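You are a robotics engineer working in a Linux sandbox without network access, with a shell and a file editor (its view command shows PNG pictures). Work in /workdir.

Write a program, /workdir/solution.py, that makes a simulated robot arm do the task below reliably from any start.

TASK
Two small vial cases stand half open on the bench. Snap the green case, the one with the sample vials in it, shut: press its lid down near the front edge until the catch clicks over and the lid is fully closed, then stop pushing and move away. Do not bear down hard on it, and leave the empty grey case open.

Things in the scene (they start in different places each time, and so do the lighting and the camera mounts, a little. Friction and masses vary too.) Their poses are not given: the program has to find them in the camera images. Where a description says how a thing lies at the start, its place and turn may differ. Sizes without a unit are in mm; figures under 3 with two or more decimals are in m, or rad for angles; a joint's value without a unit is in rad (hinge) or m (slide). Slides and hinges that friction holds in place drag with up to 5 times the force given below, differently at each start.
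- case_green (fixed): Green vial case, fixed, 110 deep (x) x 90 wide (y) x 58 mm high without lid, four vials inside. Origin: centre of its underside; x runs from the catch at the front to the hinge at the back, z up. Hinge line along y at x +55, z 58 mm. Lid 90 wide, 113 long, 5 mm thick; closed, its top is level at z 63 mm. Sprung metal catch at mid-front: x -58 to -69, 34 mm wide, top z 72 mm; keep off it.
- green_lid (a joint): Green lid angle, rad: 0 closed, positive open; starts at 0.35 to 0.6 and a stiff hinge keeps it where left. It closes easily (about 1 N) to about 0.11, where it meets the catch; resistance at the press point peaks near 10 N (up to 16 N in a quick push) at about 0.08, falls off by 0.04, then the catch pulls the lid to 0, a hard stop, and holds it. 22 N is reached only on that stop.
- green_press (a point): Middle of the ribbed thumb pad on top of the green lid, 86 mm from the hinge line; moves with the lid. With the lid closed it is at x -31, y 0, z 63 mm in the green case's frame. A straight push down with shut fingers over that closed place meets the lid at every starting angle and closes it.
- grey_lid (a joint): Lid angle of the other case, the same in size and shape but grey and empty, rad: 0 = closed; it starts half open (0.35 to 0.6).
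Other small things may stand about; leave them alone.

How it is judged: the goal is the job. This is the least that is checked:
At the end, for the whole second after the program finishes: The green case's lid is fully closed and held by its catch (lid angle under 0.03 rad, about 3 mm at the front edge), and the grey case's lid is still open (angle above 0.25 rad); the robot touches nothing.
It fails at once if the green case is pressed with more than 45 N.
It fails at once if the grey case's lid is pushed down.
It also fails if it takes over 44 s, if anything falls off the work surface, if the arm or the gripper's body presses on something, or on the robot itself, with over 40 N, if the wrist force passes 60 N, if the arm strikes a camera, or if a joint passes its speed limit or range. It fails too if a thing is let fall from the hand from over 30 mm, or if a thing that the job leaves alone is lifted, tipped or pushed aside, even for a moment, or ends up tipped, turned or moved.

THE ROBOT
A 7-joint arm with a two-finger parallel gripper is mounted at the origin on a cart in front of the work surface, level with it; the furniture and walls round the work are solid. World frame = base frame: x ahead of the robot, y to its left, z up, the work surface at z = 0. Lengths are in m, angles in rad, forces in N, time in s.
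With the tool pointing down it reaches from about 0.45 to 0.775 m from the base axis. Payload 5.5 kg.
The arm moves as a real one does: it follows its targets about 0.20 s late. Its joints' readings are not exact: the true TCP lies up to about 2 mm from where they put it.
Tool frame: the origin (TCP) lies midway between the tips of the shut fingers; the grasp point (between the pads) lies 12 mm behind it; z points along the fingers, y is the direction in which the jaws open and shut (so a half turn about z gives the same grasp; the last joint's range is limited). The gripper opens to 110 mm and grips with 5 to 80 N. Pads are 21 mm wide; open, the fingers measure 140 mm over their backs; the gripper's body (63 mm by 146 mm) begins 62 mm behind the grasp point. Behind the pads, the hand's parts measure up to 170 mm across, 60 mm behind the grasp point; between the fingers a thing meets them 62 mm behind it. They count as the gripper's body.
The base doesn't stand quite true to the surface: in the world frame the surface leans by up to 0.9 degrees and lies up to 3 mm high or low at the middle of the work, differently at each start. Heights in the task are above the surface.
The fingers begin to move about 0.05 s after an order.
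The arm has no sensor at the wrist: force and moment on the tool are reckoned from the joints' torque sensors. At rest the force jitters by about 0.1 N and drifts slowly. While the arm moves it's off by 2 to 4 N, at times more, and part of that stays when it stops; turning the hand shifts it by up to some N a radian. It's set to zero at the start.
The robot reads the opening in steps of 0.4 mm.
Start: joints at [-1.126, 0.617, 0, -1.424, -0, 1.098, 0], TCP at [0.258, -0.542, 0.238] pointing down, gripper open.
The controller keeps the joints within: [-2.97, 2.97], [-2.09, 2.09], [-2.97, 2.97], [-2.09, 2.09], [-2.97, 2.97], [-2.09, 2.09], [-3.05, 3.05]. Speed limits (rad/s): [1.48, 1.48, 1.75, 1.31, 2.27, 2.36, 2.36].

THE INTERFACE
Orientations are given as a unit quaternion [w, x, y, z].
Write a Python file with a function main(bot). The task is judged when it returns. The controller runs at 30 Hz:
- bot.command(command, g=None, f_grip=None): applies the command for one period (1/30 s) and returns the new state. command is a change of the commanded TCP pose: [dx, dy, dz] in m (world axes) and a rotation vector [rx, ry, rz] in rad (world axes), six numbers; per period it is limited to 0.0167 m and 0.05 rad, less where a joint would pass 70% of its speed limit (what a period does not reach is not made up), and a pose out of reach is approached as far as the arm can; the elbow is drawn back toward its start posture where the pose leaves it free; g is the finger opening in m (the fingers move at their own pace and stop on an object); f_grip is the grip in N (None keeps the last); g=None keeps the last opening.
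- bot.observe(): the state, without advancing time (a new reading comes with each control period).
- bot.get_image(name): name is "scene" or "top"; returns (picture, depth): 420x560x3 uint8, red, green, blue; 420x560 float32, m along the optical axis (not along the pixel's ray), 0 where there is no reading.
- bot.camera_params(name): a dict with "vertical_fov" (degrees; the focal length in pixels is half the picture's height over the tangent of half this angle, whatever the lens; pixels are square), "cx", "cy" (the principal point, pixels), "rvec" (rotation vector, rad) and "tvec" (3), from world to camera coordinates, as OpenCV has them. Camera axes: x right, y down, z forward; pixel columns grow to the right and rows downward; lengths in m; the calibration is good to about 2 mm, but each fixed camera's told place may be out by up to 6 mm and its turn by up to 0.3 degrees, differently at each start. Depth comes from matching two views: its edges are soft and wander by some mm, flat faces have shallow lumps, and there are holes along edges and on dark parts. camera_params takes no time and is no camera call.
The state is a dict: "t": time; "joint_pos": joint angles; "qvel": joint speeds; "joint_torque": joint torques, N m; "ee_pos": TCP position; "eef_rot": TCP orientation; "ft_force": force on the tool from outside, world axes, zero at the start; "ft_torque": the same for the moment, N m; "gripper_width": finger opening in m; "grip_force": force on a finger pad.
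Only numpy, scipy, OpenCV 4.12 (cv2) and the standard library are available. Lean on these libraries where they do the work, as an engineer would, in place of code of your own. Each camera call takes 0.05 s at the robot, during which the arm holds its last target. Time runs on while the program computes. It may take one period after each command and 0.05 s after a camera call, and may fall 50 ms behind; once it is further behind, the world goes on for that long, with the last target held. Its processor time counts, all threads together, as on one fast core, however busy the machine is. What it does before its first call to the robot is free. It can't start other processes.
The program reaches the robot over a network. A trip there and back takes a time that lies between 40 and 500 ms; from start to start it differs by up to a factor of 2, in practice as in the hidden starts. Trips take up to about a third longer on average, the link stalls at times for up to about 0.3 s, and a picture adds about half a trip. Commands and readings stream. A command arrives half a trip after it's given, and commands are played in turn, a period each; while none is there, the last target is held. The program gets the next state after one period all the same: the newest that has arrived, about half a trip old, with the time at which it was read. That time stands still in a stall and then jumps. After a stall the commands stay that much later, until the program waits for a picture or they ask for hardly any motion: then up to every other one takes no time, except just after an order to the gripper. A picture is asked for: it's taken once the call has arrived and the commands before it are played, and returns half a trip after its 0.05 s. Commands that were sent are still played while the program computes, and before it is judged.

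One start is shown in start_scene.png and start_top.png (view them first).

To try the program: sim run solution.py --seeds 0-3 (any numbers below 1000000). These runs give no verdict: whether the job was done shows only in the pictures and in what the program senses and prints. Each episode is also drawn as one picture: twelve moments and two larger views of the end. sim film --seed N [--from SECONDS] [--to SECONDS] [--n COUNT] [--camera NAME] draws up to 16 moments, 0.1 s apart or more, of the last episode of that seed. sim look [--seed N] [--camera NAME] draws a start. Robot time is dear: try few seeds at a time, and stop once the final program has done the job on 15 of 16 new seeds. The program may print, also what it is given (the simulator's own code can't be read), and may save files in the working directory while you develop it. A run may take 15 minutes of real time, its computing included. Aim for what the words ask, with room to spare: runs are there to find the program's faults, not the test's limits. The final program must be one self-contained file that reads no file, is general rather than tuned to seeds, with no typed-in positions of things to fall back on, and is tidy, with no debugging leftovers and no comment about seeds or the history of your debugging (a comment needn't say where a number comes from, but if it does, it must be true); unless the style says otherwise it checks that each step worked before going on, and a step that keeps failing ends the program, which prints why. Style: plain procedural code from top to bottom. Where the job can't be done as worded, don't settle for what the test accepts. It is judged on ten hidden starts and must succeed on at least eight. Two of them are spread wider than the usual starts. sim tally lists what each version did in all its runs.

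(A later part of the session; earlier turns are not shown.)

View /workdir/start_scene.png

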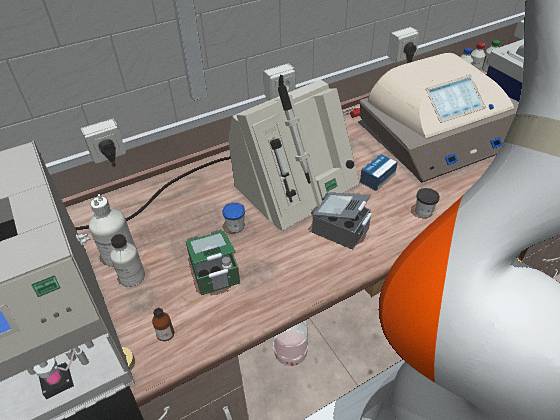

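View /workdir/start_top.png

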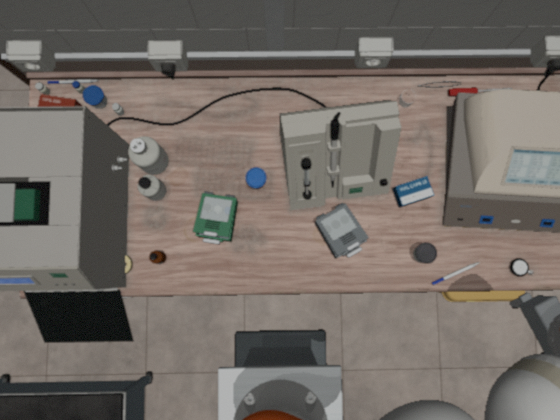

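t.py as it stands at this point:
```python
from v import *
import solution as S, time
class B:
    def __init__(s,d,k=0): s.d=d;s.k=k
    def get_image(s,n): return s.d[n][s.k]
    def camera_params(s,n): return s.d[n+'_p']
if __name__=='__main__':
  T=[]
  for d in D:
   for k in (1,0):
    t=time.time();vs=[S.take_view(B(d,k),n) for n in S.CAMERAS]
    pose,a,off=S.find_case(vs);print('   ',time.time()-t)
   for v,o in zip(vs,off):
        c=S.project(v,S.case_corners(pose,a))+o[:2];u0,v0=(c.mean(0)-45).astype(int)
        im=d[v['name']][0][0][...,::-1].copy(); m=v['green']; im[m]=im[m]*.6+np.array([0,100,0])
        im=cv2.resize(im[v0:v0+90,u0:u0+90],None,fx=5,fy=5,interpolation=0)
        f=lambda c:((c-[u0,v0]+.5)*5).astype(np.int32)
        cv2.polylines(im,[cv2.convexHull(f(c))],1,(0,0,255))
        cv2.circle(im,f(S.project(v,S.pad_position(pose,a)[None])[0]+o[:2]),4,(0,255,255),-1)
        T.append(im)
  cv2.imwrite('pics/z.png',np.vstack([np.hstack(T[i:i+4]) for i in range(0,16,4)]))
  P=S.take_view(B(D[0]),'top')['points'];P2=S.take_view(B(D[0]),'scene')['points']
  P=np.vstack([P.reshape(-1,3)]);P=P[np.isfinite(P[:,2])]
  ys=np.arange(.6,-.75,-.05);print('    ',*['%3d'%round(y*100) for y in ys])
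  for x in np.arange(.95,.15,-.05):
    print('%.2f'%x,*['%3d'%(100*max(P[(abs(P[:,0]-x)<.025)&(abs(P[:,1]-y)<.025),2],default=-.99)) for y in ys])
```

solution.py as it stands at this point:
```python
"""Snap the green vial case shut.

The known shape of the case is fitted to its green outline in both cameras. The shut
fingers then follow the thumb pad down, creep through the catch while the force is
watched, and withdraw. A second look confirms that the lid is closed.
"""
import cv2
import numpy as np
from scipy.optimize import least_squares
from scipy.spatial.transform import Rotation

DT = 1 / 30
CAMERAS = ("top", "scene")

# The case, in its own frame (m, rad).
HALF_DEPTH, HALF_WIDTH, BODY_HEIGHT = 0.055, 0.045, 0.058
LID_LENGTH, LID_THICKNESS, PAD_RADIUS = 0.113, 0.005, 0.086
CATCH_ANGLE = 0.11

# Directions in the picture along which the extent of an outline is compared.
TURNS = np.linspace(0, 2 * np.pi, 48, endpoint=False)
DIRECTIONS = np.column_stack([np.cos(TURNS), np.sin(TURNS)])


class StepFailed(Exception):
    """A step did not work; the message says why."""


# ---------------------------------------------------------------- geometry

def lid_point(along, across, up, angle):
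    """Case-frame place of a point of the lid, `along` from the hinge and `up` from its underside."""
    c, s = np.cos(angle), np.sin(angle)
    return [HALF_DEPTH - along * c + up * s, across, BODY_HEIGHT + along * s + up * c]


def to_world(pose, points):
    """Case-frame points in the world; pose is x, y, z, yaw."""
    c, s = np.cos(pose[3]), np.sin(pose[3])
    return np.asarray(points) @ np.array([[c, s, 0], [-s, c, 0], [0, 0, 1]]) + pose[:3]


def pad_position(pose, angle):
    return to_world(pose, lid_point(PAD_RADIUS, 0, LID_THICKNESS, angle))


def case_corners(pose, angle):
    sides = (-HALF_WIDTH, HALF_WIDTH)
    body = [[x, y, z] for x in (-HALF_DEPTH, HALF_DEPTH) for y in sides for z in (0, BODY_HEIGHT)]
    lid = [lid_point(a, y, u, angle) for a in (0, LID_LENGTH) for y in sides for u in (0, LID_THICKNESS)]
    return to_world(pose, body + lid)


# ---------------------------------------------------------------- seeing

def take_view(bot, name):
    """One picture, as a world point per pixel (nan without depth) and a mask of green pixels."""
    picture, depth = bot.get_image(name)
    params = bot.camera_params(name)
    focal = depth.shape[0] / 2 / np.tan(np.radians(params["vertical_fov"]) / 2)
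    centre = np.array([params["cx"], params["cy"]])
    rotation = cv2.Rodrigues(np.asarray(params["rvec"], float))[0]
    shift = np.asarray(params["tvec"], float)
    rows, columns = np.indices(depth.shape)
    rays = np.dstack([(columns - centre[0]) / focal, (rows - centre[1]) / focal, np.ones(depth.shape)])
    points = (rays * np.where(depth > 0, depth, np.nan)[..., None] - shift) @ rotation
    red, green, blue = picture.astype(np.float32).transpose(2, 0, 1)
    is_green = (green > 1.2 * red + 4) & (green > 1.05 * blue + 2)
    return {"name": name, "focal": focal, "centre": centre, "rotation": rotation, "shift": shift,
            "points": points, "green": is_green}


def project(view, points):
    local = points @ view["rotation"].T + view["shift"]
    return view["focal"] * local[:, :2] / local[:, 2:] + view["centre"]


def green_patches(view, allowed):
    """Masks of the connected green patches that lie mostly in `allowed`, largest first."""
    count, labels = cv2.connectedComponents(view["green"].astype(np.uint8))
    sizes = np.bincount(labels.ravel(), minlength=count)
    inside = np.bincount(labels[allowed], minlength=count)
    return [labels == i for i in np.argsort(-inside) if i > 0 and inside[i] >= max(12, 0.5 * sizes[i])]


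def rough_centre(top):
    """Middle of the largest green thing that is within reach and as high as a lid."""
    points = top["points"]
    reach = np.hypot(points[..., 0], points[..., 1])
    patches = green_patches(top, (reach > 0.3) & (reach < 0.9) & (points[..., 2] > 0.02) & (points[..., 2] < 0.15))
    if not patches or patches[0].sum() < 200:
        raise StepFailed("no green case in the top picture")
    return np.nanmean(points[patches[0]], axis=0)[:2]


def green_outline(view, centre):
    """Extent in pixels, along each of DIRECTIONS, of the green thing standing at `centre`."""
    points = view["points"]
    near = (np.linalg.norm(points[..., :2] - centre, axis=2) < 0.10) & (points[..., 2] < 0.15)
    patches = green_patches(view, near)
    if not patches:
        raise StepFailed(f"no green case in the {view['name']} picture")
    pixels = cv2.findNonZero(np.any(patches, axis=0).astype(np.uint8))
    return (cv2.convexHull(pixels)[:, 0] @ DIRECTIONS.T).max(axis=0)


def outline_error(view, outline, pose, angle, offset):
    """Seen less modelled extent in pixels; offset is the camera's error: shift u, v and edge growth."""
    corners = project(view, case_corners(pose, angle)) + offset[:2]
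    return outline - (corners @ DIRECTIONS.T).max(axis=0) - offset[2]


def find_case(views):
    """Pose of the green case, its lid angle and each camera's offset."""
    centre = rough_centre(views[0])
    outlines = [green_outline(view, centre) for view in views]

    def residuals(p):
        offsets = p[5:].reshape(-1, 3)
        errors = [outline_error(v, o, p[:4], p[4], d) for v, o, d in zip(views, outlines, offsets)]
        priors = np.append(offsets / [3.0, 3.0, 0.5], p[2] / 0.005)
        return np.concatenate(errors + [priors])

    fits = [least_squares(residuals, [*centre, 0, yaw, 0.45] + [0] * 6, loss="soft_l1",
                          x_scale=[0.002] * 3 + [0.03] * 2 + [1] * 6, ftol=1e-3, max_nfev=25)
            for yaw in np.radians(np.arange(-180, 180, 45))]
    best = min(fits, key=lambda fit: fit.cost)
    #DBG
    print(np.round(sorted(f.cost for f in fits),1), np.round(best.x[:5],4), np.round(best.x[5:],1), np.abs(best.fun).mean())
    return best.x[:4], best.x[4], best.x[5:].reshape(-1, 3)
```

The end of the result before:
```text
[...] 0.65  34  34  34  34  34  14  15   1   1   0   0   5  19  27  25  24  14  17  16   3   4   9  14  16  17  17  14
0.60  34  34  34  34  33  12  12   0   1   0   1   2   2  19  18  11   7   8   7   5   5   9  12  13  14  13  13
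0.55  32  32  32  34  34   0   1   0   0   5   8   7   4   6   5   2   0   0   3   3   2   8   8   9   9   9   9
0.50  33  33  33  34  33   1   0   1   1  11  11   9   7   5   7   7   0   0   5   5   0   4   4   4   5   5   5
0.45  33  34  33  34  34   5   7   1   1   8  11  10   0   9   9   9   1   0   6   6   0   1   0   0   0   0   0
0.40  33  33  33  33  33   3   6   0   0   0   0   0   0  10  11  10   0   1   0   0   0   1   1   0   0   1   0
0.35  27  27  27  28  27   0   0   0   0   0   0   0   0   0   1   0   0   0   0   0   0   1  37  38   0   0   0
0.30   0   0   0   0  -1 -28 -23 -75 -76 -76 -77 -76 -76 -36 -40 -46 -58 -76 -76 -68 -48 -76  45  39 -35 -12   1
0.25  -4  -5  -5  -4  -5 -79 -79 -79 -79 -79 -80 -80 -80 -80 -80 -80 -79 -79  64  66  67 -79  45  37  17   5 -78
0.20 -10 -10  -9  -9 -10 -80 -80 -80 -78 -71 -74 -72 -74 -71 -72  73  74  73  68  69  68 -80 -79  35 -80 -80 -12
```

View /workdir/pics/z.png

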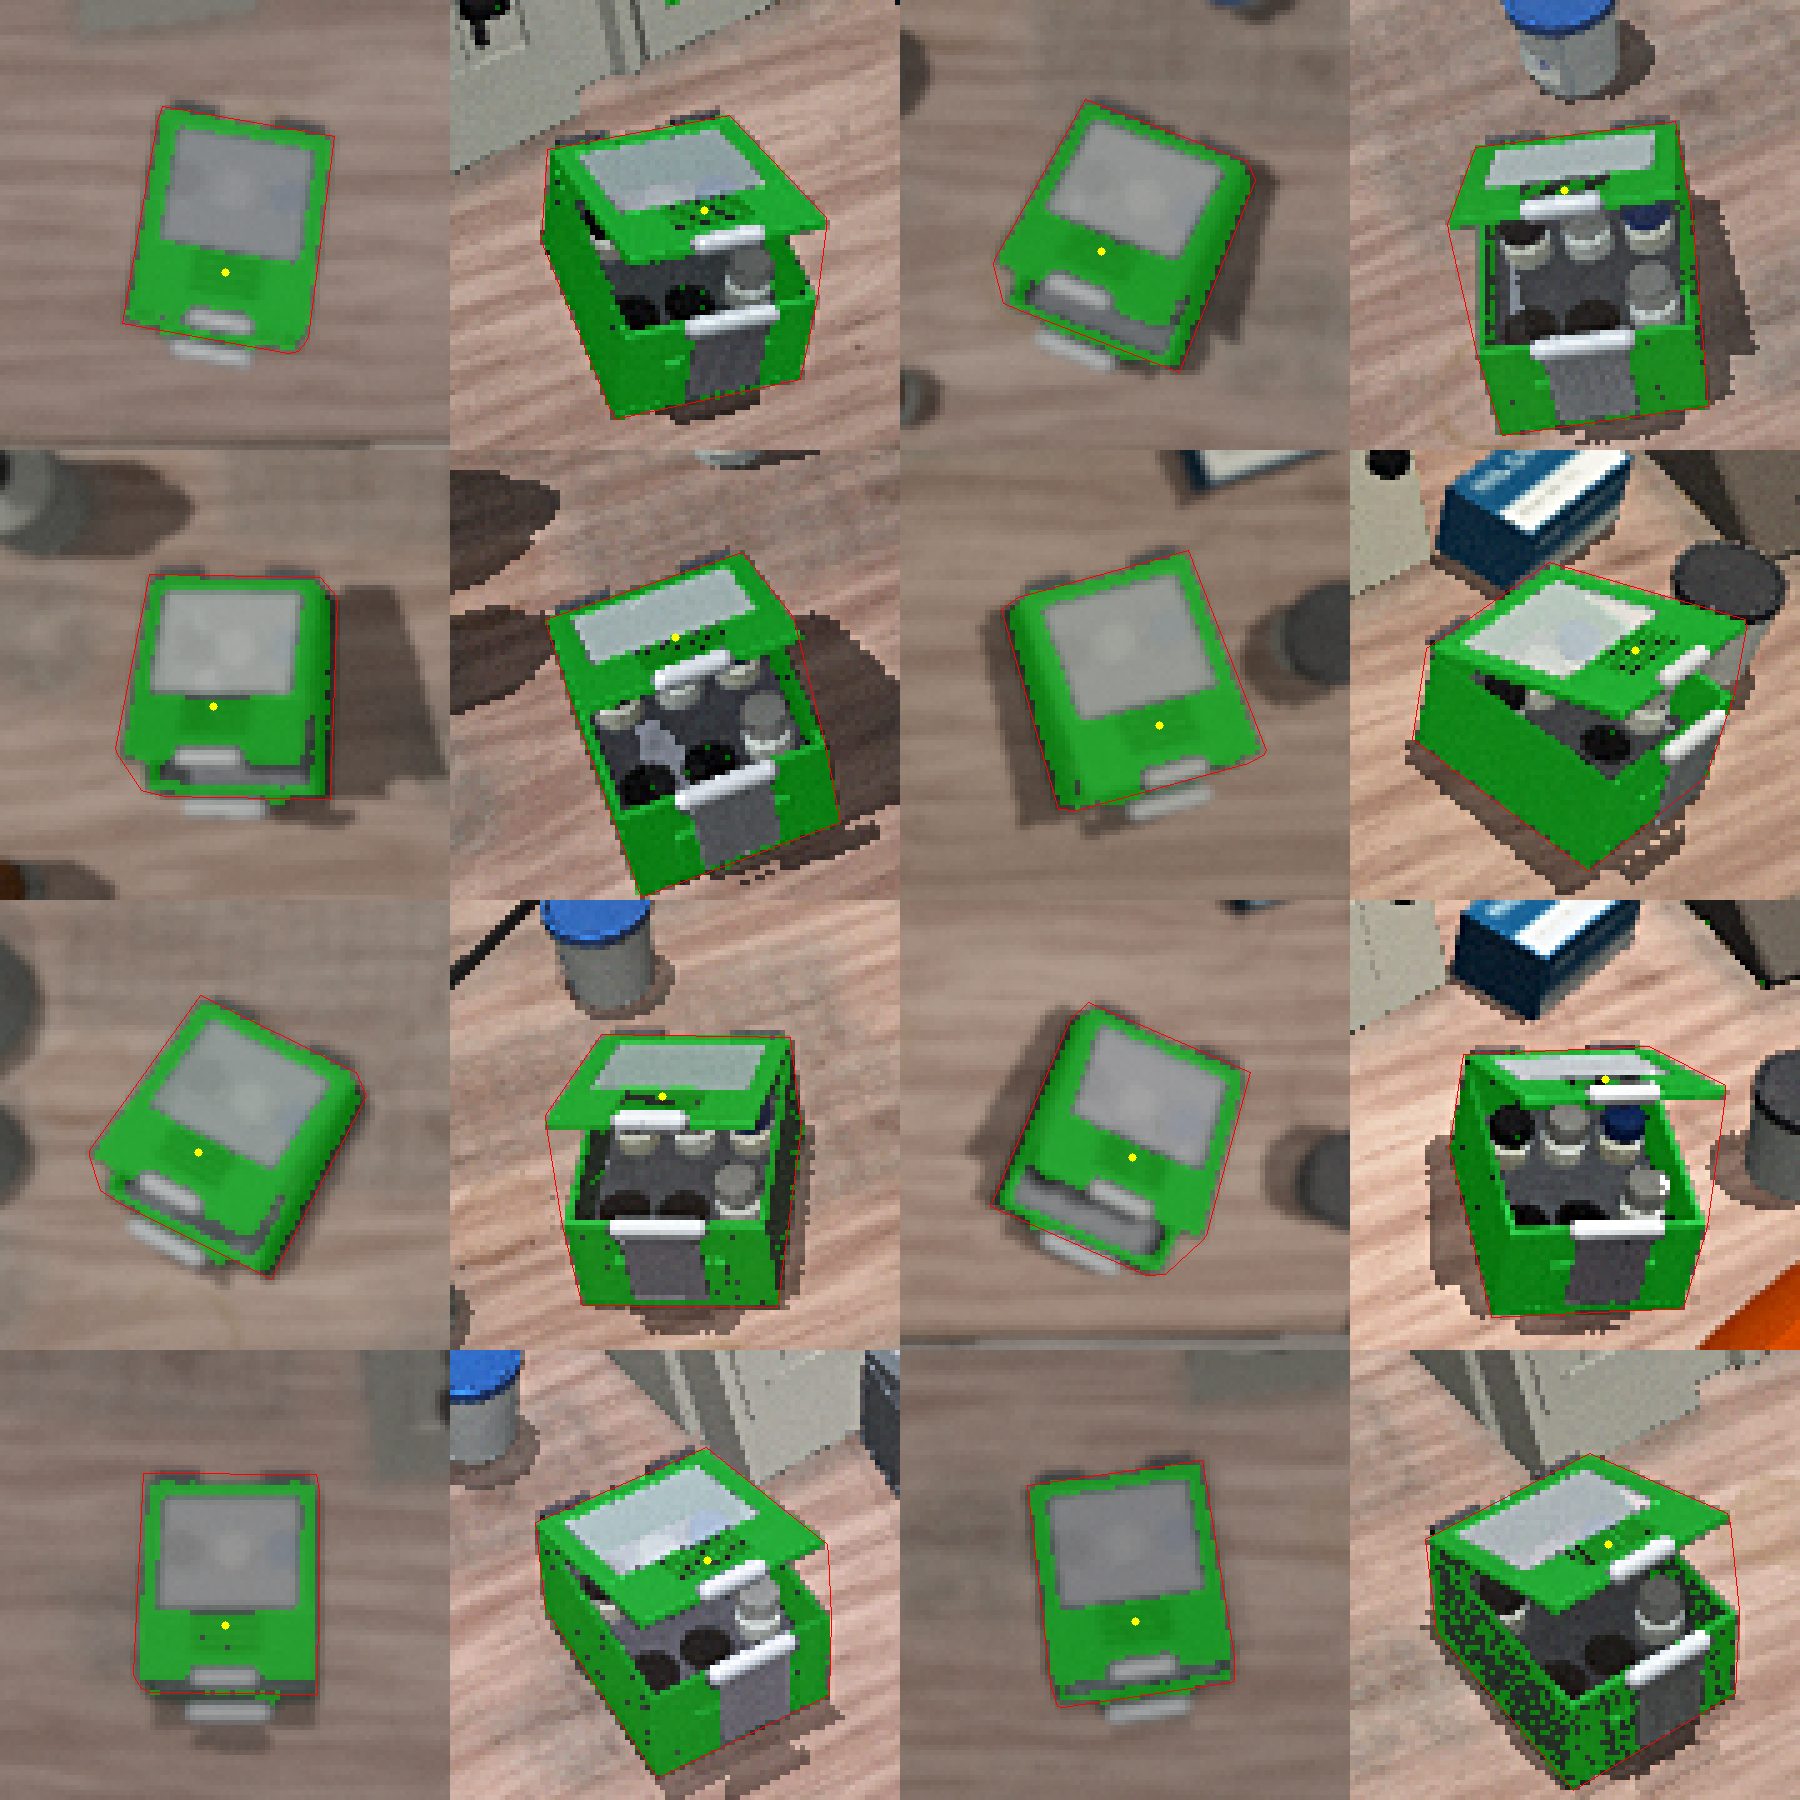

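```bash
cd /workdir; python3 - <<'E'
s=open('solution.py').read()
s=s[:s.index('def rough_centre')]
s=s.replace('''CATCH_ANGLE = 0.11
''','''CATCH_ANGLE = 0.11

# The robot (m).
HAND_HALF_SIZE = np.array([0.035, 0.085])
HAND_ABOVE_TCP = 0.072
WRIST_ABOVE_TCP = 0.284
WRIST_MIN_REACH = 0.44      # nearer the base, the elbow comes close to its limit
TRAVEL_HEIGHT = 0.33

# Pressing (m, m/s, N).
CREEP_FROM = 0.022          # height above the closed lid at which creeping begins
CREEP_TO = -0.015
FREE_SPEED, LOADED_SPEED = 0.004, 0.002
STOP_FORCE = 22.0           # reached only on the hard stop
BUMP_FORCE = 20.0
''')
s+='''def rough_pose(top):
    """Place and yaw of the largest green thing that is within reach and as high as a lid."""
    points = top["points"]
    reach = np.hypot(points[..., 0], points[..., 1])
    patches = green_patches(top, (reach > 0.3) & (reach < 0.9) & (points[..., 2] > 0.02) & (points[..., 2] < 0.15))
    if not patches:
        raise StepFailed("no green case in the top picture")
    lid = cv2.fillConvexPoly(np.zeros(reach.shape, np.uint8), patch_hull(patches[0]), 1)
    lid = points[(cv2.erode(lid, np.ones((13, 13), np.uint8)) > 0) & np.isfinite(reach)]
    if len(lid) < 100:
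        raise StepFailed("the green thing in the top picture is too small for a case")
    middle = lid.mean(axis=0)
    slope = np.linalg.lstsq(lid[:, :2] - middle[:2], lid[:, 2] - middle[2], rcond=None)[0]
    return middle[:2], np.arctan2(-slope[1], -slope[0])     # the open lid falls toward its hinge


def patch_hull(mask):
    return cv2.convexHull(cv2.findNonZero(mask.astype(np.uint8)))[:, 0]


def green_outline(view, centre):
    """Extent in pixels, along each of DIRECTIONS, of the green thing standing at `centre`."""
    points = view["points"]
    near = (np.linalg.norm(points[..., :2] - centre, axis=2) < 0.10) & (points[..., 2] < 0.15)
    patches = green_patches(view, near)
    if not patches:
        raise StepFailed(f"no green case in the {view['name']} picture")
    return (patch_hull(np.any(patches, axis=0)) @ DIRECTIONS.T).max(axis=0)


def outline_error(view, outline, pose, angle, offset):
    """Seen less modelled extent in pixels; offset is the camera's error: shift u, v and edge growth."""
    corners = project(view, case_corners(pose, angle)) + offset[:2]
    return outline - (corners @ DIRECTIONS.T).max(axis=0) - offset[2]


def fit_case(views):
    """Pose of the green case, its lid angle and each camera's offset."""
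    centre, rough_yaw = rough_pose(views[0])
    outlines = [green_outline(view, centre) for view in views]

    def residuals(p):
        offsets = p[5:].reshape(-1, 3)
        errors = [outline_error(v, o, p[:4], p[4], d) for v, o, d in zip(views, outlines, offsets)]
        priors = np.append(offsets / [2.0, 2.0, 1.5], p[2] / 0.003)
        return np.concatenate(errors + [priors])

    fits = [least_squares(residuals, [*centre, 0, rough_yaw + turn, 0.45] + [0] * 6, loss="cauchy",
                          x_scale=[0.002] * 3 + [0.03] * 2 + [1] * 6, ftol=1e-4, max_nfev=40)
            for turn in (-0.4, -0.2, 0, 0.2, 0.4)]
    best = min(fits, key=lambda fit: fit.cost)
    misfit, angle = np.median(np.abs(best.fun)), best.x[4]
    print(np.round(sorted(f.cost for f in fits),1), round(rough_yaw,2), np.round(best.x[:5],4), np.round(best.x[5:],1), misfit) #DBG
    if misfit > 1.5 or not 0.2 < angle < 0.8:
        raise StepFailed(f"the green outline is not a half-open case (misfit {misfit:.1f} px, lid {angle:.2f} rad)")
    return best.x[:4], angle, best.x[5:].reshape(-1, 3)


def find_case(bot):
    """The fitted case and the points of the scene round it."""
    for _ in range(3):
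        views = [take_view(bot, name) for name in CAMERAS]
        try:
            return *fit_case(views), np.vstack([view["points"].reshape(-1, 3) for view in views])
        except StepFailed as failure:
            reason = failure
    raise reason


def measure_lid(bot, pose, offsets):
    """Lid angle of the case whose pose is known."""
    views = [take_view(bot, name) for name in CAMERAS]
    outlines = [green_outline(view, pose[:2]) for view in views]

    def residuals(p):
        return np.concatenate([outline_error(v, o, pose, p[0], d) for v, o, d in zip(views, outlines, offsets)])

    return least_squares(residuals, [CATCH_ANGLE], loss="soft_l1", x_scale=0.03).x[0]


# ---------------------------------------------------------------- moving

def hand_clearance(points, pad, yaw):
    """Level distance from the pressing hand to the things that stand high enough to meet it."""
    local = (points - pad) @ Rotation.from_euler("z", yaw).as_matrix()
    gaps = np.linalg.norm(np.maximum(np.abs(local[:, :2]) - HAND_HALF_SIZE, 0), axis=1)
    return np.sort(np.append(gaps, np.full(10, np.inf)))[9]     # skips stray depth points


def pressing_rotation(pose, points):
    """Tool pointing down with the jaws along the hinge, turned or leaned only as far as needed."""
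    pad = pad_position(pose, 0)
    high = (points[:, 2] > pad[2] + HAND_ABOVE_TCP - 0.01) & (points[:, 2] < 0.5)
    points = points[high & (np.linalg.norm(points[:, :2] - pad[:2], axis=1) < 0.2)]
    points = points[np.linalg.norm(points[:, :2] - pose[:2], axis=1) > 0.08]    # not the lid itself
    square = (pose[3] + np.pi / 2) % np.pi - np.pi / 2
    yaws = square + np.radians([0, 15, -15, 30, -30, 45, -45, 60, -60, 75, -75, 90, -90])
    clearances = np.array([hand_clearance(points, pad, yaw) for yaw in yaws])
    choice = np.argmax(np.minimum(clearances, 0.03))
    print('clear',clearances.round(3),choice) #DBG
    if clearances[choice] < 0.005:
        raise StepFailed("there is no room for the hand above the case")
    reach = np.hypot(pad[0], pad[1])
    lean = np.arcsin(max(0, WRIST_MIN_REACH - reach) / WRIST_ABOVE_TCP)
    outward = Rotation.from_rotvec(lean * np.array([-pad[1], pad[0], 0]) / reach)
    return outward * Rotation.from_euler("yz", [np.pi, yaws[choice]])


def tool_rotation(state):
    return Rotation.from_quat(np.roll(state["eef_rot"], -1))


def settle(bot):
    """Hold the target until the readings have caught up and show the arm at rest."""
    since = bot.observe()["t"]
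    for _ in range(90):
        state = bot.command(np.zeros(6))
        if state["t"] > since + 0.6 and np.abs(state["qvel"]).max() < 0.02:
            return state
    raise StepFailed("the arm does not come to rest")


def stream(bot, path, turn=np.zeros(3), guarded=True):
    """Send a path of one point per period, spreading the turn (a rotation vector) along it."""
    steps = np.diff(path, axis=0)
    shares = np.diff(eased(len(steps) * DT))
    start_force = bot.observe()["ft_force"]
    for step, share in zip(steps, shares):
        state = bot.command(np.concatenate([step, turn * share]))
        if guarded and np.linalg.norm(state["ft_force"] - start_force) > BUMP_FORCE:
            raise StepFailed("the hand met something unexpected")


def eased(seconds):
    """Progress from 0 to 1, one value per period, starting and ending gently."""
    return (1 - np.cos(np.linspace(0, np.pi, round(seconds / DT) + 1))) / 2


def shift_by(bot, offset, seconds, guarded=True):
    stream(bot, np.outer(eased(seconds), offset), guarded=guarded)


def swing_to(bot, position, rotation):
    """From rest, go round the base to a pose, and check that the arm gets there."""
    state = bot.observe()
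    for _ in range(3):
        ends = np.array([state["ee_pos"], position])
        turn = (rotation * tool_rotation(state).inv()).as_rotvec()
        polar = np.column_stack([np.hypot(ends[:, 0], ends[:, 1]), np.arctan2(ends[:, 1], ends[:, 0]), ends[:, 2]])
        seconds = 0.6 + max(np.linalg.norm(ends[1] - ends[0]) / 0.28, np.linalg.norm(turn) / 0.8)
        reach, bearing, height = (polar[0] + np.outer(eased(seconds), polar[1] - polar[0])).T
        stream(bot, np.column_stack([reach * np.cos(bearing), reach * np.sin(bearing), height]), turn)
        state = settle(bot)
        miss = np.linalg.norm(state["ee_pos"] - position)
        print('swing',round(state['t'],2),round(miss,4),(rotation * tool_rotation(state).inv()).magnitude(),state['joint_pos'].round(2),state['ft_force'].round(1)) #DBG
        if miss < 0.003 and (rotation * tool_rotation(state).inv()).magnitude() < 0.03:
            return
    raise StepFailed(f"the arm stays {miss * 1000:.0f} mm short of its target")


def main(bot):
    import pickle,time
    pose, angle, offsets, points = find_case(bot)
    rotation = pressing_rotation(pose, points)
    home = bot.observe()
    bot.command(np.zeros(6), g=0.0, f_grip=40)
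    shift_by(bot,[0,0,TRAVEL_HEIGHT-home['ee_pos'][2]],0.8); settle(bot)
    hover = pad_position(pose, angle)+[0,0,.03]
    swing_to(bot,[*hover[:2],TRAVEL_HEIGHT],rotation)
    swing_to(bot,hover,rotation)
    log=[];s=bot.observe();f0=s['ft_force'];z0=pad_position(pose,0)[2]
    tgt=pad_position(pose,0)+[0,0,CREEP_FROM]; z=s['ee_pos'][2]
    for d in np.diff(np.outer(eased(2.5),tgt-s['ee_pos']),axis=0):
        s=bot.command([*d,0,0,0]);z+=d[2];log.append([s['t'],1e3*(z-z0),1e3*(s['ee_pos'][2]-z0),*(s['ft_force']-f0)])
    while z-z0>CREEP_TO and log[-1][5]<18:
        d=-DT*(LOADED_SPEED if z-z0<.012 else FREE_SPEED)
        s=bot.command([0,0,d,0,0,0]);z+=d;log.append([s['t'],1e3*(z-z0),1e3*(s['ee_pos'][2]-z0),*(s['ft_force']-f0)])
    for i in range(30):
        d=.0005 if i>12 else 0
        s=bot.command([0,0,d,0,0,0]);z+=d;log.append([s['t'],1e3*(z-z0),1e3*(s['ee_pos'][2]-z0),*(s['ft_force']-f0)])
    np.save('data/log_%.4f.npy'%pose[0],log)
    shift_by(bot,[0,0,TRAVEL_HEIGHT-z],2,False);settle(bot)
    swing_to(bot,[*home['ee_pos'][:2],TRAVEL_HEIGHT],tool_rotation(home))
    print('lid',measure_lid(bot,pose,offsets))
'''
open('solution.py','w').write(s)
E
sed -i 's/S.find_case(vs)/S.fit_case(vs)/' t.py; python3 t.py | grep '^\['; cp solution.py exp.py; sim run exp.py --seeds 0-1; python3 -c "
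import numpy as np,glob
np.set_printoptions(suppress=True,precision=2,threshold=99999)
for f in glob.glob('data/log*'): print(f);print(np.load(f)[::5])"
```

```text
[ 5.   5.   5.  13.8 13.8] -0.33 [ 0.4483 -0.1073 -0.0007 -0.1867  0.3698] [ 1.4  0.3 -1.4 -1.6  0.4 -0.7] 0.1683120299073364
[6.7 6.7 6.7 6.7 6.8] -0.12 [ 0.4484 -0.1066 -0.0008 -0.1874  0.3752] [ 1.7  0.2 -1.4 -1.2  0.4 -0.8] 0.18891162048150423
[6.6 6.6 6.6 6.6 6.6] -0.27 [ 0.5267  0.1658 -0.0008 -0.363   0.5822] [-1.1 -1.2 -1.5  0.7  0.8 -0.6] 0.23356216510340433
[6.7 6.7 6.7 6.7 6.7] -0.39 [ 0.5267  0.1657 -0.0008 -0.3656  0.5807] [-1.2 -1.2 -1.5  0.7  0.9 -0.6] 0.24805773202219705
[8.3 8.3 8.3 8.3 8.3] -0.24 [ 0.5149  0.2135 -0.0007 -0.0457  0.5738] [-0.3  0.2 -1.9 -0.6  3.8 -0.7] 0.21001277077555447
[8.1 8.1 8.1 8.1 8.1] -0.16 [ 0.5145  0.2136 -0.0008 -0.045   0.5724] [-0.2  0.1 -1.9 -0.6  3.7 -0.7] 0.229009827463017
[12.4 12.4 12.4 12.4 12.5] 0.17 [ 4.591e-01 -2.701e-01  2.000e-04  2.247e-01  3.785e-01] [-0.2  1.3 -1.8  0.4 -1.1 -1.1] 0.21753554592026814
[9.8 9.8 9.9 9.9 9.9] -0.01 [ 0.4581 -0.2699  0.      0.2371  0.3738] [ 0.1  1.1 -1.6  0.3 -1.2 -0.9] 0.1748148580262635
[9. 9. 9. 9. 9.] -0.47 [ 0.61    0.1833 -0.     -0.497   0.5103] [ 0.2  0.7 -1.8 -0.1 -0.7 -0.9] 0.24503914597436416
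[9.6 9.6 9.6 9.6 9.6] -0.51 [ 0.6102  0.1831 -0.     -0.4943  0.5088] [ 0.3  0.7 -1.8 -0.2 -0.6 -0.9] 0.23628525592268435
[ 7.3  7.3  7.3  7.3 60.6] -0.83 [ 4.387e-01 -2.497e-01 -2.000e-04 -4.360e-01  6.159e-01] [ 0.2  0.9 -1.9 -1.  -0.4 -0.9] 0.23252650990140966
[7.2 7.2 7.2 7.2 7.2] -0.64 [ 4.387e-01 -2.497e-01 -2.000e-04 -4.358e-01  6.155e-01] [ 0.2  0.9 -1.9 -1.  -0.4 -0.9] 0.23277104438723428
[10.6 10.6 10.6 10.6 10.6] 0.02 [4.985e-01 4.050e-02 3.000e-04 1.170e-02 3.699e-01] [ 0.2  0.7 -2.4 -0.7 -0.7 -0.6] 0.34427711495229385
[10.9 10.9 10.9 10.9 10.9] -0.07 [4.984e-01 4.050e-02 1.000e-04 1.490e-02 3.662e-01] [ 0.2  0.6 -2.4 -0.6 -0.8 -0.7] 0.32846317773644307
[6.5 6.5 6.5 6.5 6.5] 0.23 [ 0.4595 -0.0005 -0.0011  0.1282  0.4517] [-0.1 -0.7 -1.5  0.3  1.7 -0.7] 0.1901054520750023
[ 6.6  6.6  6.6  6.6 26.3] 0.14 [ 0.4595 -0.0005 -0.0011  0.1282  0.4514] [-0.1 -0.6 -1.5  0.3  1.7 -0.7] 0.19346530281967178
seed 0: stopped at 8.48 s: the program stopped with an error, or used up its computing time (8.48 s, 0.13 s of it while the program computed)
  peaks (forces smoothed over 0.04 s; joint_speed as a share of its limit): {'wrist_N': 1.28, 'joint_speed': 0.39}
  printed:
    Traceback (most recent call last):
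      File "/workdir/exp.py", line 268, in main
        swing_to(bot,[*hover[:2],TRAVEL_HEIGHT],rotation)
        ~~~~~~~~^^^^^^^^^^^^^^^^^^^^^^^^^^^^^^^^^^^^^^^^^
      File "/workdir/exp.py", line 252, in swing_to
        state = settle(bot)
      File "/workdir/exp.py", line 219, in settle
        raise StepFailed("the arm does not come to rest")
    program.StepFailed: the arm does not come to rest
    [7.5 7.5 7.5 7.5 7.5] -0.39 [ 0.5267  0.1661 -0.0009 -0.3582  0.5852] [-1.  -1.2 -1.5  0.6  0.9 -0.7] 0.2732872063086922
    clear [0.083 0.083 0.088 0.096 0.083 0.116 0.083 0.133 0.094 0.138 0.113 0.132
     0.132] 0
seed 1: stopped at 7.56 s: the program stopped with an error, or used up its computing time (7.56 s, 0.14 s of it while the program computed)
  peaks (forces smoothed over 0.04 s; joint_speed as a share of its limit): {'wrist_N': 1.31, 'joint_speed': 0.21}
  printed:
    Traceback (most recent call last):
      File "/workdir/exp.py", line 268, in main
        swing_to(bot,[*hover[:2],TRAVEL_HEIGHT],rotation)
        ~~~~~~~~^^^^^^^^^^^^^^^^^^^^^^^^^^^^^^^^^^^^^^^^^
      File "/workdir/exp.py", line 252, in swing_to
        state = settle(bot)
      File "/workdir/exp.py", line 219, in settle
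        raise StepFailed("the arm does not come to rest")
    program.StepFailed: the arm does not come to rest
    [10.1 10.1 10.1 10.1 10.1] -0.01 [ 4.588e-01 -2.704e-01  2.000e-04  2.451e-01  3.669e-01] [-0.1  1.4 -1.6  0.3 -1.2 -1.1] 0.1915518997114034
    clear [0.128 0.108 0.145 0.095 0.149 0.093 0.14  0.099 0.12  0.095 0.102 0.093
     0.093] 0
seed 0 drawn, picture: /workdir/pics/film_10_0.png
seed 1 drawn, picture: /workdir/pics/film_10_1.png
2 run
```

```bash
cd /workdir; python3 - <<'E'
s=open('solution.py').read()
a=s.index('    since = bot.observe()');b=s.index('    raise StepFailed("the arm does not come')
s=s[:a]+'''    earlier = bot.observe()
    caught_up = earlier["t"] + 0.6
    for _ in range(90):
        state = bot.command(np.zeros(6))
        if state["t"] > earlier["t"] + 0.15:
            if state["t"] > caught_up and np.linalg.norm(state["ee_pos"] - earlier["ee_pos"]) < 0.0005:
                return state
            earlier = state
'''+s[b:]
s=s.replace("state['joint_pos'].round(2),","state['joint_pos'].round(2),state['qvel'].round(2),")
open('solution.py','w').write(s)
E
cp solution.py exp.py; sim run exp.py --seeds 0-1; python3 -c "
import numpy as np,glob
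np.set_printoptions(suppress=True,precision=2,threshold=99999)
for f in glob.glob('data/log*'): print(f);print(np.load(f)[::5])"
```

```text
seed 0: ran (26.68 s, 0.13 s of it while the program computed)
  peaks (forces smoothed over 0.04 s; joint_speed as a share of its limit): {'wrist_N': 33.97, 'joint_speed': 0.42}
  printed:
    [7.5 7.5 7.5 7.5 7.5] -0.39 [ 0.5267  0.1661 -0.0009 -0.3582  0.5852] [-1.  -1.2 -1.5  0.6  0.9 -0.7] 0.2732872063086922
    clear [0.083 0.083 0.088 0.096 0.083 0.116 0.083 0.133 0.094 0.138 0.113 0.132
     0.132] 0
    swing 6.11 0.0001 3.078060643180163e-05 [ 0.16  0.41  0.22 -1.51 -0.09  1.23  0.75] [ 0.06 -0.   -0.08  0.    0.03 -0.   -0.02] [-5.8 -0.6 -1.3]
    swing 8.03 0.0001 3.5255279820911e-05 [ 0.25  0.64  0.09 -1.69 -0.08  0.82  0.74] [ 0.02  0.   -0.03 -0.    0.03 -0.   -0.02] [-5.5 -0.5  0. ]
    swing 24.71 0.0001 5.897968905638139e-05 [-0.99  0.54 -0.21 -1.31  0.11  1.3  -0.07] [-0.05 -0.01  0.08  0.   -0.04 -0.    0.03] [-1.4  1.6  0. ]
    lid 0.03751814748370989
seed 1: ran (27.25 s, 0.14 s of it while the program computed)
  peaks (forces smoothed over 0.04 s; joint_speed as a share of its limit): {'wrist_N': 34.41, 'joint_speed': 0.23}
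  printed:
    [10.1 10.1 10.1 10.1 10.1] -0.01 [ 4.588e-01 -2.704e-01  2.000e-04  2.451e-01  3.669e-01] [-0.1  1.4 -1.6  0.3 -1.2 -1.1] 0.1915518997114034
    clear [0.128 0.108 0.145 0.095 0.149 0.093 0.14  0.099 0.12  0.095 0.102 0.093
     0.093] 0
    swing 5.37 0.0001 0.0002369426996724368 [-0.74  0.35  0.23 -1.59 -0.08  1.21 -0.74] [ 0.06 -0.01 -0.08 -0.    0.03 -0.   -0.03] [2.1 8.2 1.5]
    swing 7.53 0.0 0.0002594314478925952 [-0.63  0.62  0.09 -1.77 -0.08  0.75 -0.75] [ 0.02 -0.   -0.03 -0.    0.02 -0.   -0.02] [0.6 6.6 0.7]
    swing 25.17 0.0001 0.0002369524863921446 [-0.99  0.54 -0.21 -1.31  0.11  1.3  -0.08] [-0.05 -0.01  0.08  0.   -0.04 -0.    0.03] [2.1 1.5 0.2]
    lid 0.0012780151343096422
seed 0 drawn, picture: /workdir/pics/film_12_0.png
seed 1 drawn, picture: /workdir/pics/film_12_1.png
2 run
data/log_0.5267.npy
[[  8.07  76.73  76.74   0.1    0.11   0.02]
 [  8.23  75.9   76.68   0.16   0.13   0.18]
 [  8.41  73.9   76.57  -0.3    0.11   0.29]
 [  8.57  70.83  75.77  -0.27   0.1    0.14]
 [  8.73  66.83  73.99  -0.06  -0.04  -0.03]
 [  8.91  62.06  70.97  -0.51  -0.45   0.13]
 [  9.07  56.74  67.09  -1.73  -1.73  -0.15]
 [  9.23  51.1   62.68  -1.45  -0.52   0.35]
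 [  9.41  45.38  57.25  -2.01  -0.44   1.83]
 [  9.57  39.83  51.69  -2.42   0.02   2.82]
 [  9.73  34.71  46.31  -0.79  -0.76   2.14]
 [  9.9   30.22  40.76  -2.05  -0.42   3.79]
 [ 10.07  26.57  35.35  -1.67   1.21   1.91]
 [ 10.23  23.92  31.02  -1.45  -0.53   1.73]
 [ 10.4   22.38  27.26  -1.64   1.3    2.2 ]
 [ 10.57  21.87  24.47  -1.23   0.54   2.12]
 [ 10.74  21.2   22.71  -0.31   0.51   2.44]
 [ 10.9   20.53  21.97  -0.77   0.9    2.72]
 [ 11.07  19.87  21.28  -1.65   1.06   1.87]
 [ 11.24  19.2   20.57  -2.88   0.32   0.93]
 [ 11.41  18.53  19.89  -3.28   0.57   0.99]
 [ 11.57  17.87  19.22  -2.58   0.85   1.13]
 [ 11.74  17.2   18.56  -2.14   0.27   1.59]
 [ 11.9   16.53  17.92  -1.08   0.35   1.21]
 [ 12.07  15.87  17.21  -1.37   0.29   1.05]
 [ 12.23  15.2   16.58  -1.74   0.54   1.35]
 [ 12.41  14.53  15.9   -3.1    1.02   1.58]
 [ 12.57  13.87  15.21  -1.79   1.26   2.11]
 [ 12.74  13.2   14.61  -3.35   1.43   7.01]
 [ 12.91  12.53  14.05  -5.11   0.81  12.68]
 [ 13.07  11.93  13.47  -5.5    0.78  15.1 ]
 [ 13.24  11.6   12.79  -7.59   0.55  16.16]
 [ 13.41  11.27  12.2   -9.48   1.04  15.37]
 [ 13.57  10.93  11.81 -10.09   1.65  15.13]
 [ 13.74  10.6   11.43  -9.26   1.16  15.46]
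 [ 13.91  10.27  11.09  -9.64   2.11  14.03]
 [ 14.07   9.93  10.73 -10.07   2.74  12.83]
 [ 14.24   9.6   10.37 -10.55   2.84  13.48]
 [ 14.41   9.27  10.01 -10.48   2.54  13.85]
 [ 14.57   8.93   9.68 -10.3    2.45  10.91]
 [ 14.74   8.6    9.29 -10.06   2.88   9.35]
 [ 14.91   8.27   8.95  -8.63   2.11   9.33]
 [ 15.07   7.93   8.61  -7.4    1.55   7.16]
 [ 15.24   7.6    8.28  -7.68   1.9    7.47]
 [ 15.41   7.27   7.94  -7.03   1.13   5.69]
 [ 15.57   6.93   7.6   -6.09   0.42   5.22]
 [ 15.73   6.6    7.28  -3.29   0.8    3.46]
 [ 15.9    6.27   6.92  -3.82   1.15   2.75]
 [ 16.07   5.93   6.58  -3.53   1.68   2.51]
 [ 16.24   5.6    6.24  -3.05   1.24   2.31]
 [ 16.41   5.27   5.91  -3.13   0.95   1.57]
 [ 16.57   4.93   5.57  -1.98   1.18   1.  ]
 [ 16.73   4.6    5.3   -3.87   1.18   5.82]
 [ 16.91   4.27   5.07  -5.12   0.12  12.05]
 [ 17.07   3.93   4.87  -6.96  -0.05  18.95]
 [ 17.24   3.93   4.67  -9.17  -0.91  25.41]
 [ 17.4    3.93   4.52 -10.68  -1.79  30.4 ]
 [ 17.57   4.93   4.47 -11.33  -2.45  31.61]
 [ 17.74   7.43   4.47 -11.52  -2.32  31.17]
 [ 17.91   9.93   5.1   -1.35  -0.46  -1.55]
 [ 18.07  12.43   7.03   0.11   0.47   0.04]]
data/log_0.4588.npy
[[ 7.57 60.51 60.53 -0.07  0.03  0.22]
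 [ 7.73 59.92 60.53  0.21  0.08  0.25]
 [ 7.9  58.52 60.48  0.29 -0.12  0.25]
 [ 8.07 56.36 60.05  0.62  0.05  1.  ]
 [ 8.23 53.54 58.89  1.35  1.46  0.39]
 [ 8.4  50.19 56.98  1.06  0.74  0.25]
 [ 8.57 46.44 54.37  1.03  0.32  0.3 ]
 [ 8.72 42.47 51.38  1.17  0.92 -0.67]
 [ 8.9  38.45 47.59  0.73  0.42  0.76]
 [ 9.06 34.55 43.91  2.39  0.86 -0.16]
 [ 9.22 30.94 39.9   1.98  1.24  0.42]
 [ 9.4  27.79 35.8  -0.39  0.96  1.49]
 [ 9.56 25.22 32.33  0.64  0.8   2.67]
 [ 9.72 23.35 29.01  0.41  0.99  3.23]
 [ 9.9  22.27 26.11 -1.53  0.78  1.37]
 [10.07 21.87 24.04  0.2  -0.08  1.81]
 [10.23 21.2  22.71  0.93 -0.39  1.71]
 [10.4  20.53 22.05  0.82 -0.31  2.2 ]
 [10.57 19.87 21.43  0.74  0.74  2.19]
 [10.73 19.2  20.79  1.22  0.07  1.96]
 [10.9  18.53 20.1   1.8   0.32  2.24]
 [11.07 17.87 19.43  1.58  0.81  1.65]
 [11.22 17.2  18.8   0.57 -0.44  1.6 ]
 [11.4  16.53 18.09  0.95 -0.19  2.01]
 [11.57 15.87 17.44  1.24 -0.28  1.66]
 [11.73 15.2  16.76  0.73 -0.48  0.87]
 [11.89 14.53 16.13  0.47 -0.94  1.13]
 [12.06 13.87 15.46  0.3  -1.25  1.94]
 [12.23 13.2  14.76 -0.18 -0.24  1.99]
 [12.4  12.53 14.11 -0.22 -0.89  2.33]
 [12.56 11.87 13.46 -0.38 -0.25  3.51]
 [12.72 11.53 12.8  -1.14  0.58  3.69]
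 [12.9  11.2  12.12 -0.4   0.85  2.57]
 [13.07 10.87 11.68 -0.37  0.13  2.92]
 [13.22 10.53 11.34 -1.59  0.01  4.52]
 [13.39 10.2  11.06 -2.02  0.45  8.54]
 [13.57  9.87 10.78 -2.6   0.87 11.74]
 [13.72  9.53 10.49 -3.54  1.37 12.76]
 [13.89  9.2  10.19 -4.16  1.54 13.18]
 [14.06  8.87  9.86 -4.61  1.67 14.34]
 [14.23  8.53  9.53 -4.8   1.74 15.5 ]
 [14.4   8.2   9.16 -6.33  1.01 14.32]
 [14.57  7.87  8.85 -6.76  1.14 14.93]
 [14.72  7.53  8.52 -6.33  0.95 13.76]
 [14.9   7.2   8.15 -7.31  1.49 14.67]
 [15.07  6.87  7.81 -7.54  0.19 13.82]
 [15.22  6.53  7.46 -7.94 -0.42 13.84]
 [15.4   6.2   7.11 -7.84 -0.56 12.22]
 [15.56  5.87  6.77 -7.82 -1.42 10.73]
 [15.73  5.53  6.38 -8.68 -1.32 10.05]
 [15.9   5.2   6.04 -9.87 -1.23  9.95]
 [16.07  4.87  5.71 -9.47 -1.53  9.82]
 [16.23  4.53  5.35 -8.38 -1.75  7.84]
 [16.4   4.2   5.   -7.99 -1.94  7.3 ]
 [16.57  3.87  4.67 -6.98 -1.25  7.06]
 [16.73  3.53  4.34 -6.46 -0.97  7.28]
 [16.9   3.2   4.   -4.55 -0.55  4.81]
 [17.06  2.87  3.68 -5.12 -1.07  5.28]
 [17.23  2.53  3.32 -4.05  0.31  4.72]
 [17.39  2.2   2.98 -2.63 -0.06  3.41]
 [17.57  1.87  2.65 -1.68  0.2   2.32]
 [17.73  1.53  2.31 -1.44  0.7   1.98]
 [17.9   1.2   1.98 -0.37  1.4   1.77]
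 [18.07  0.87  1.65 -1.14  1.33  2.61]
 [18.23  0.53  1.41 -2.28  0.59  8.24]
 [18.4   0.2   1.15 -3.49  1.29 14.81]
 [18.56 -0.07  0.97 -5.24  1.68 20.08]
 [18.73 -0.07  0.74 -6.29  1.97 26.43]
 [18.9  -0.07  0.53 -7.37  2.41 31.88]
 [19.07  1.43  0.51 -7.67  2.31 33.13]
 [19.23  3.93  0.5  -7.61  2.16 32.84]
 [19.4   6.43  1.18  0.19 -0.83  1.23]]
```

View /workdir/pics/film_12_0.png

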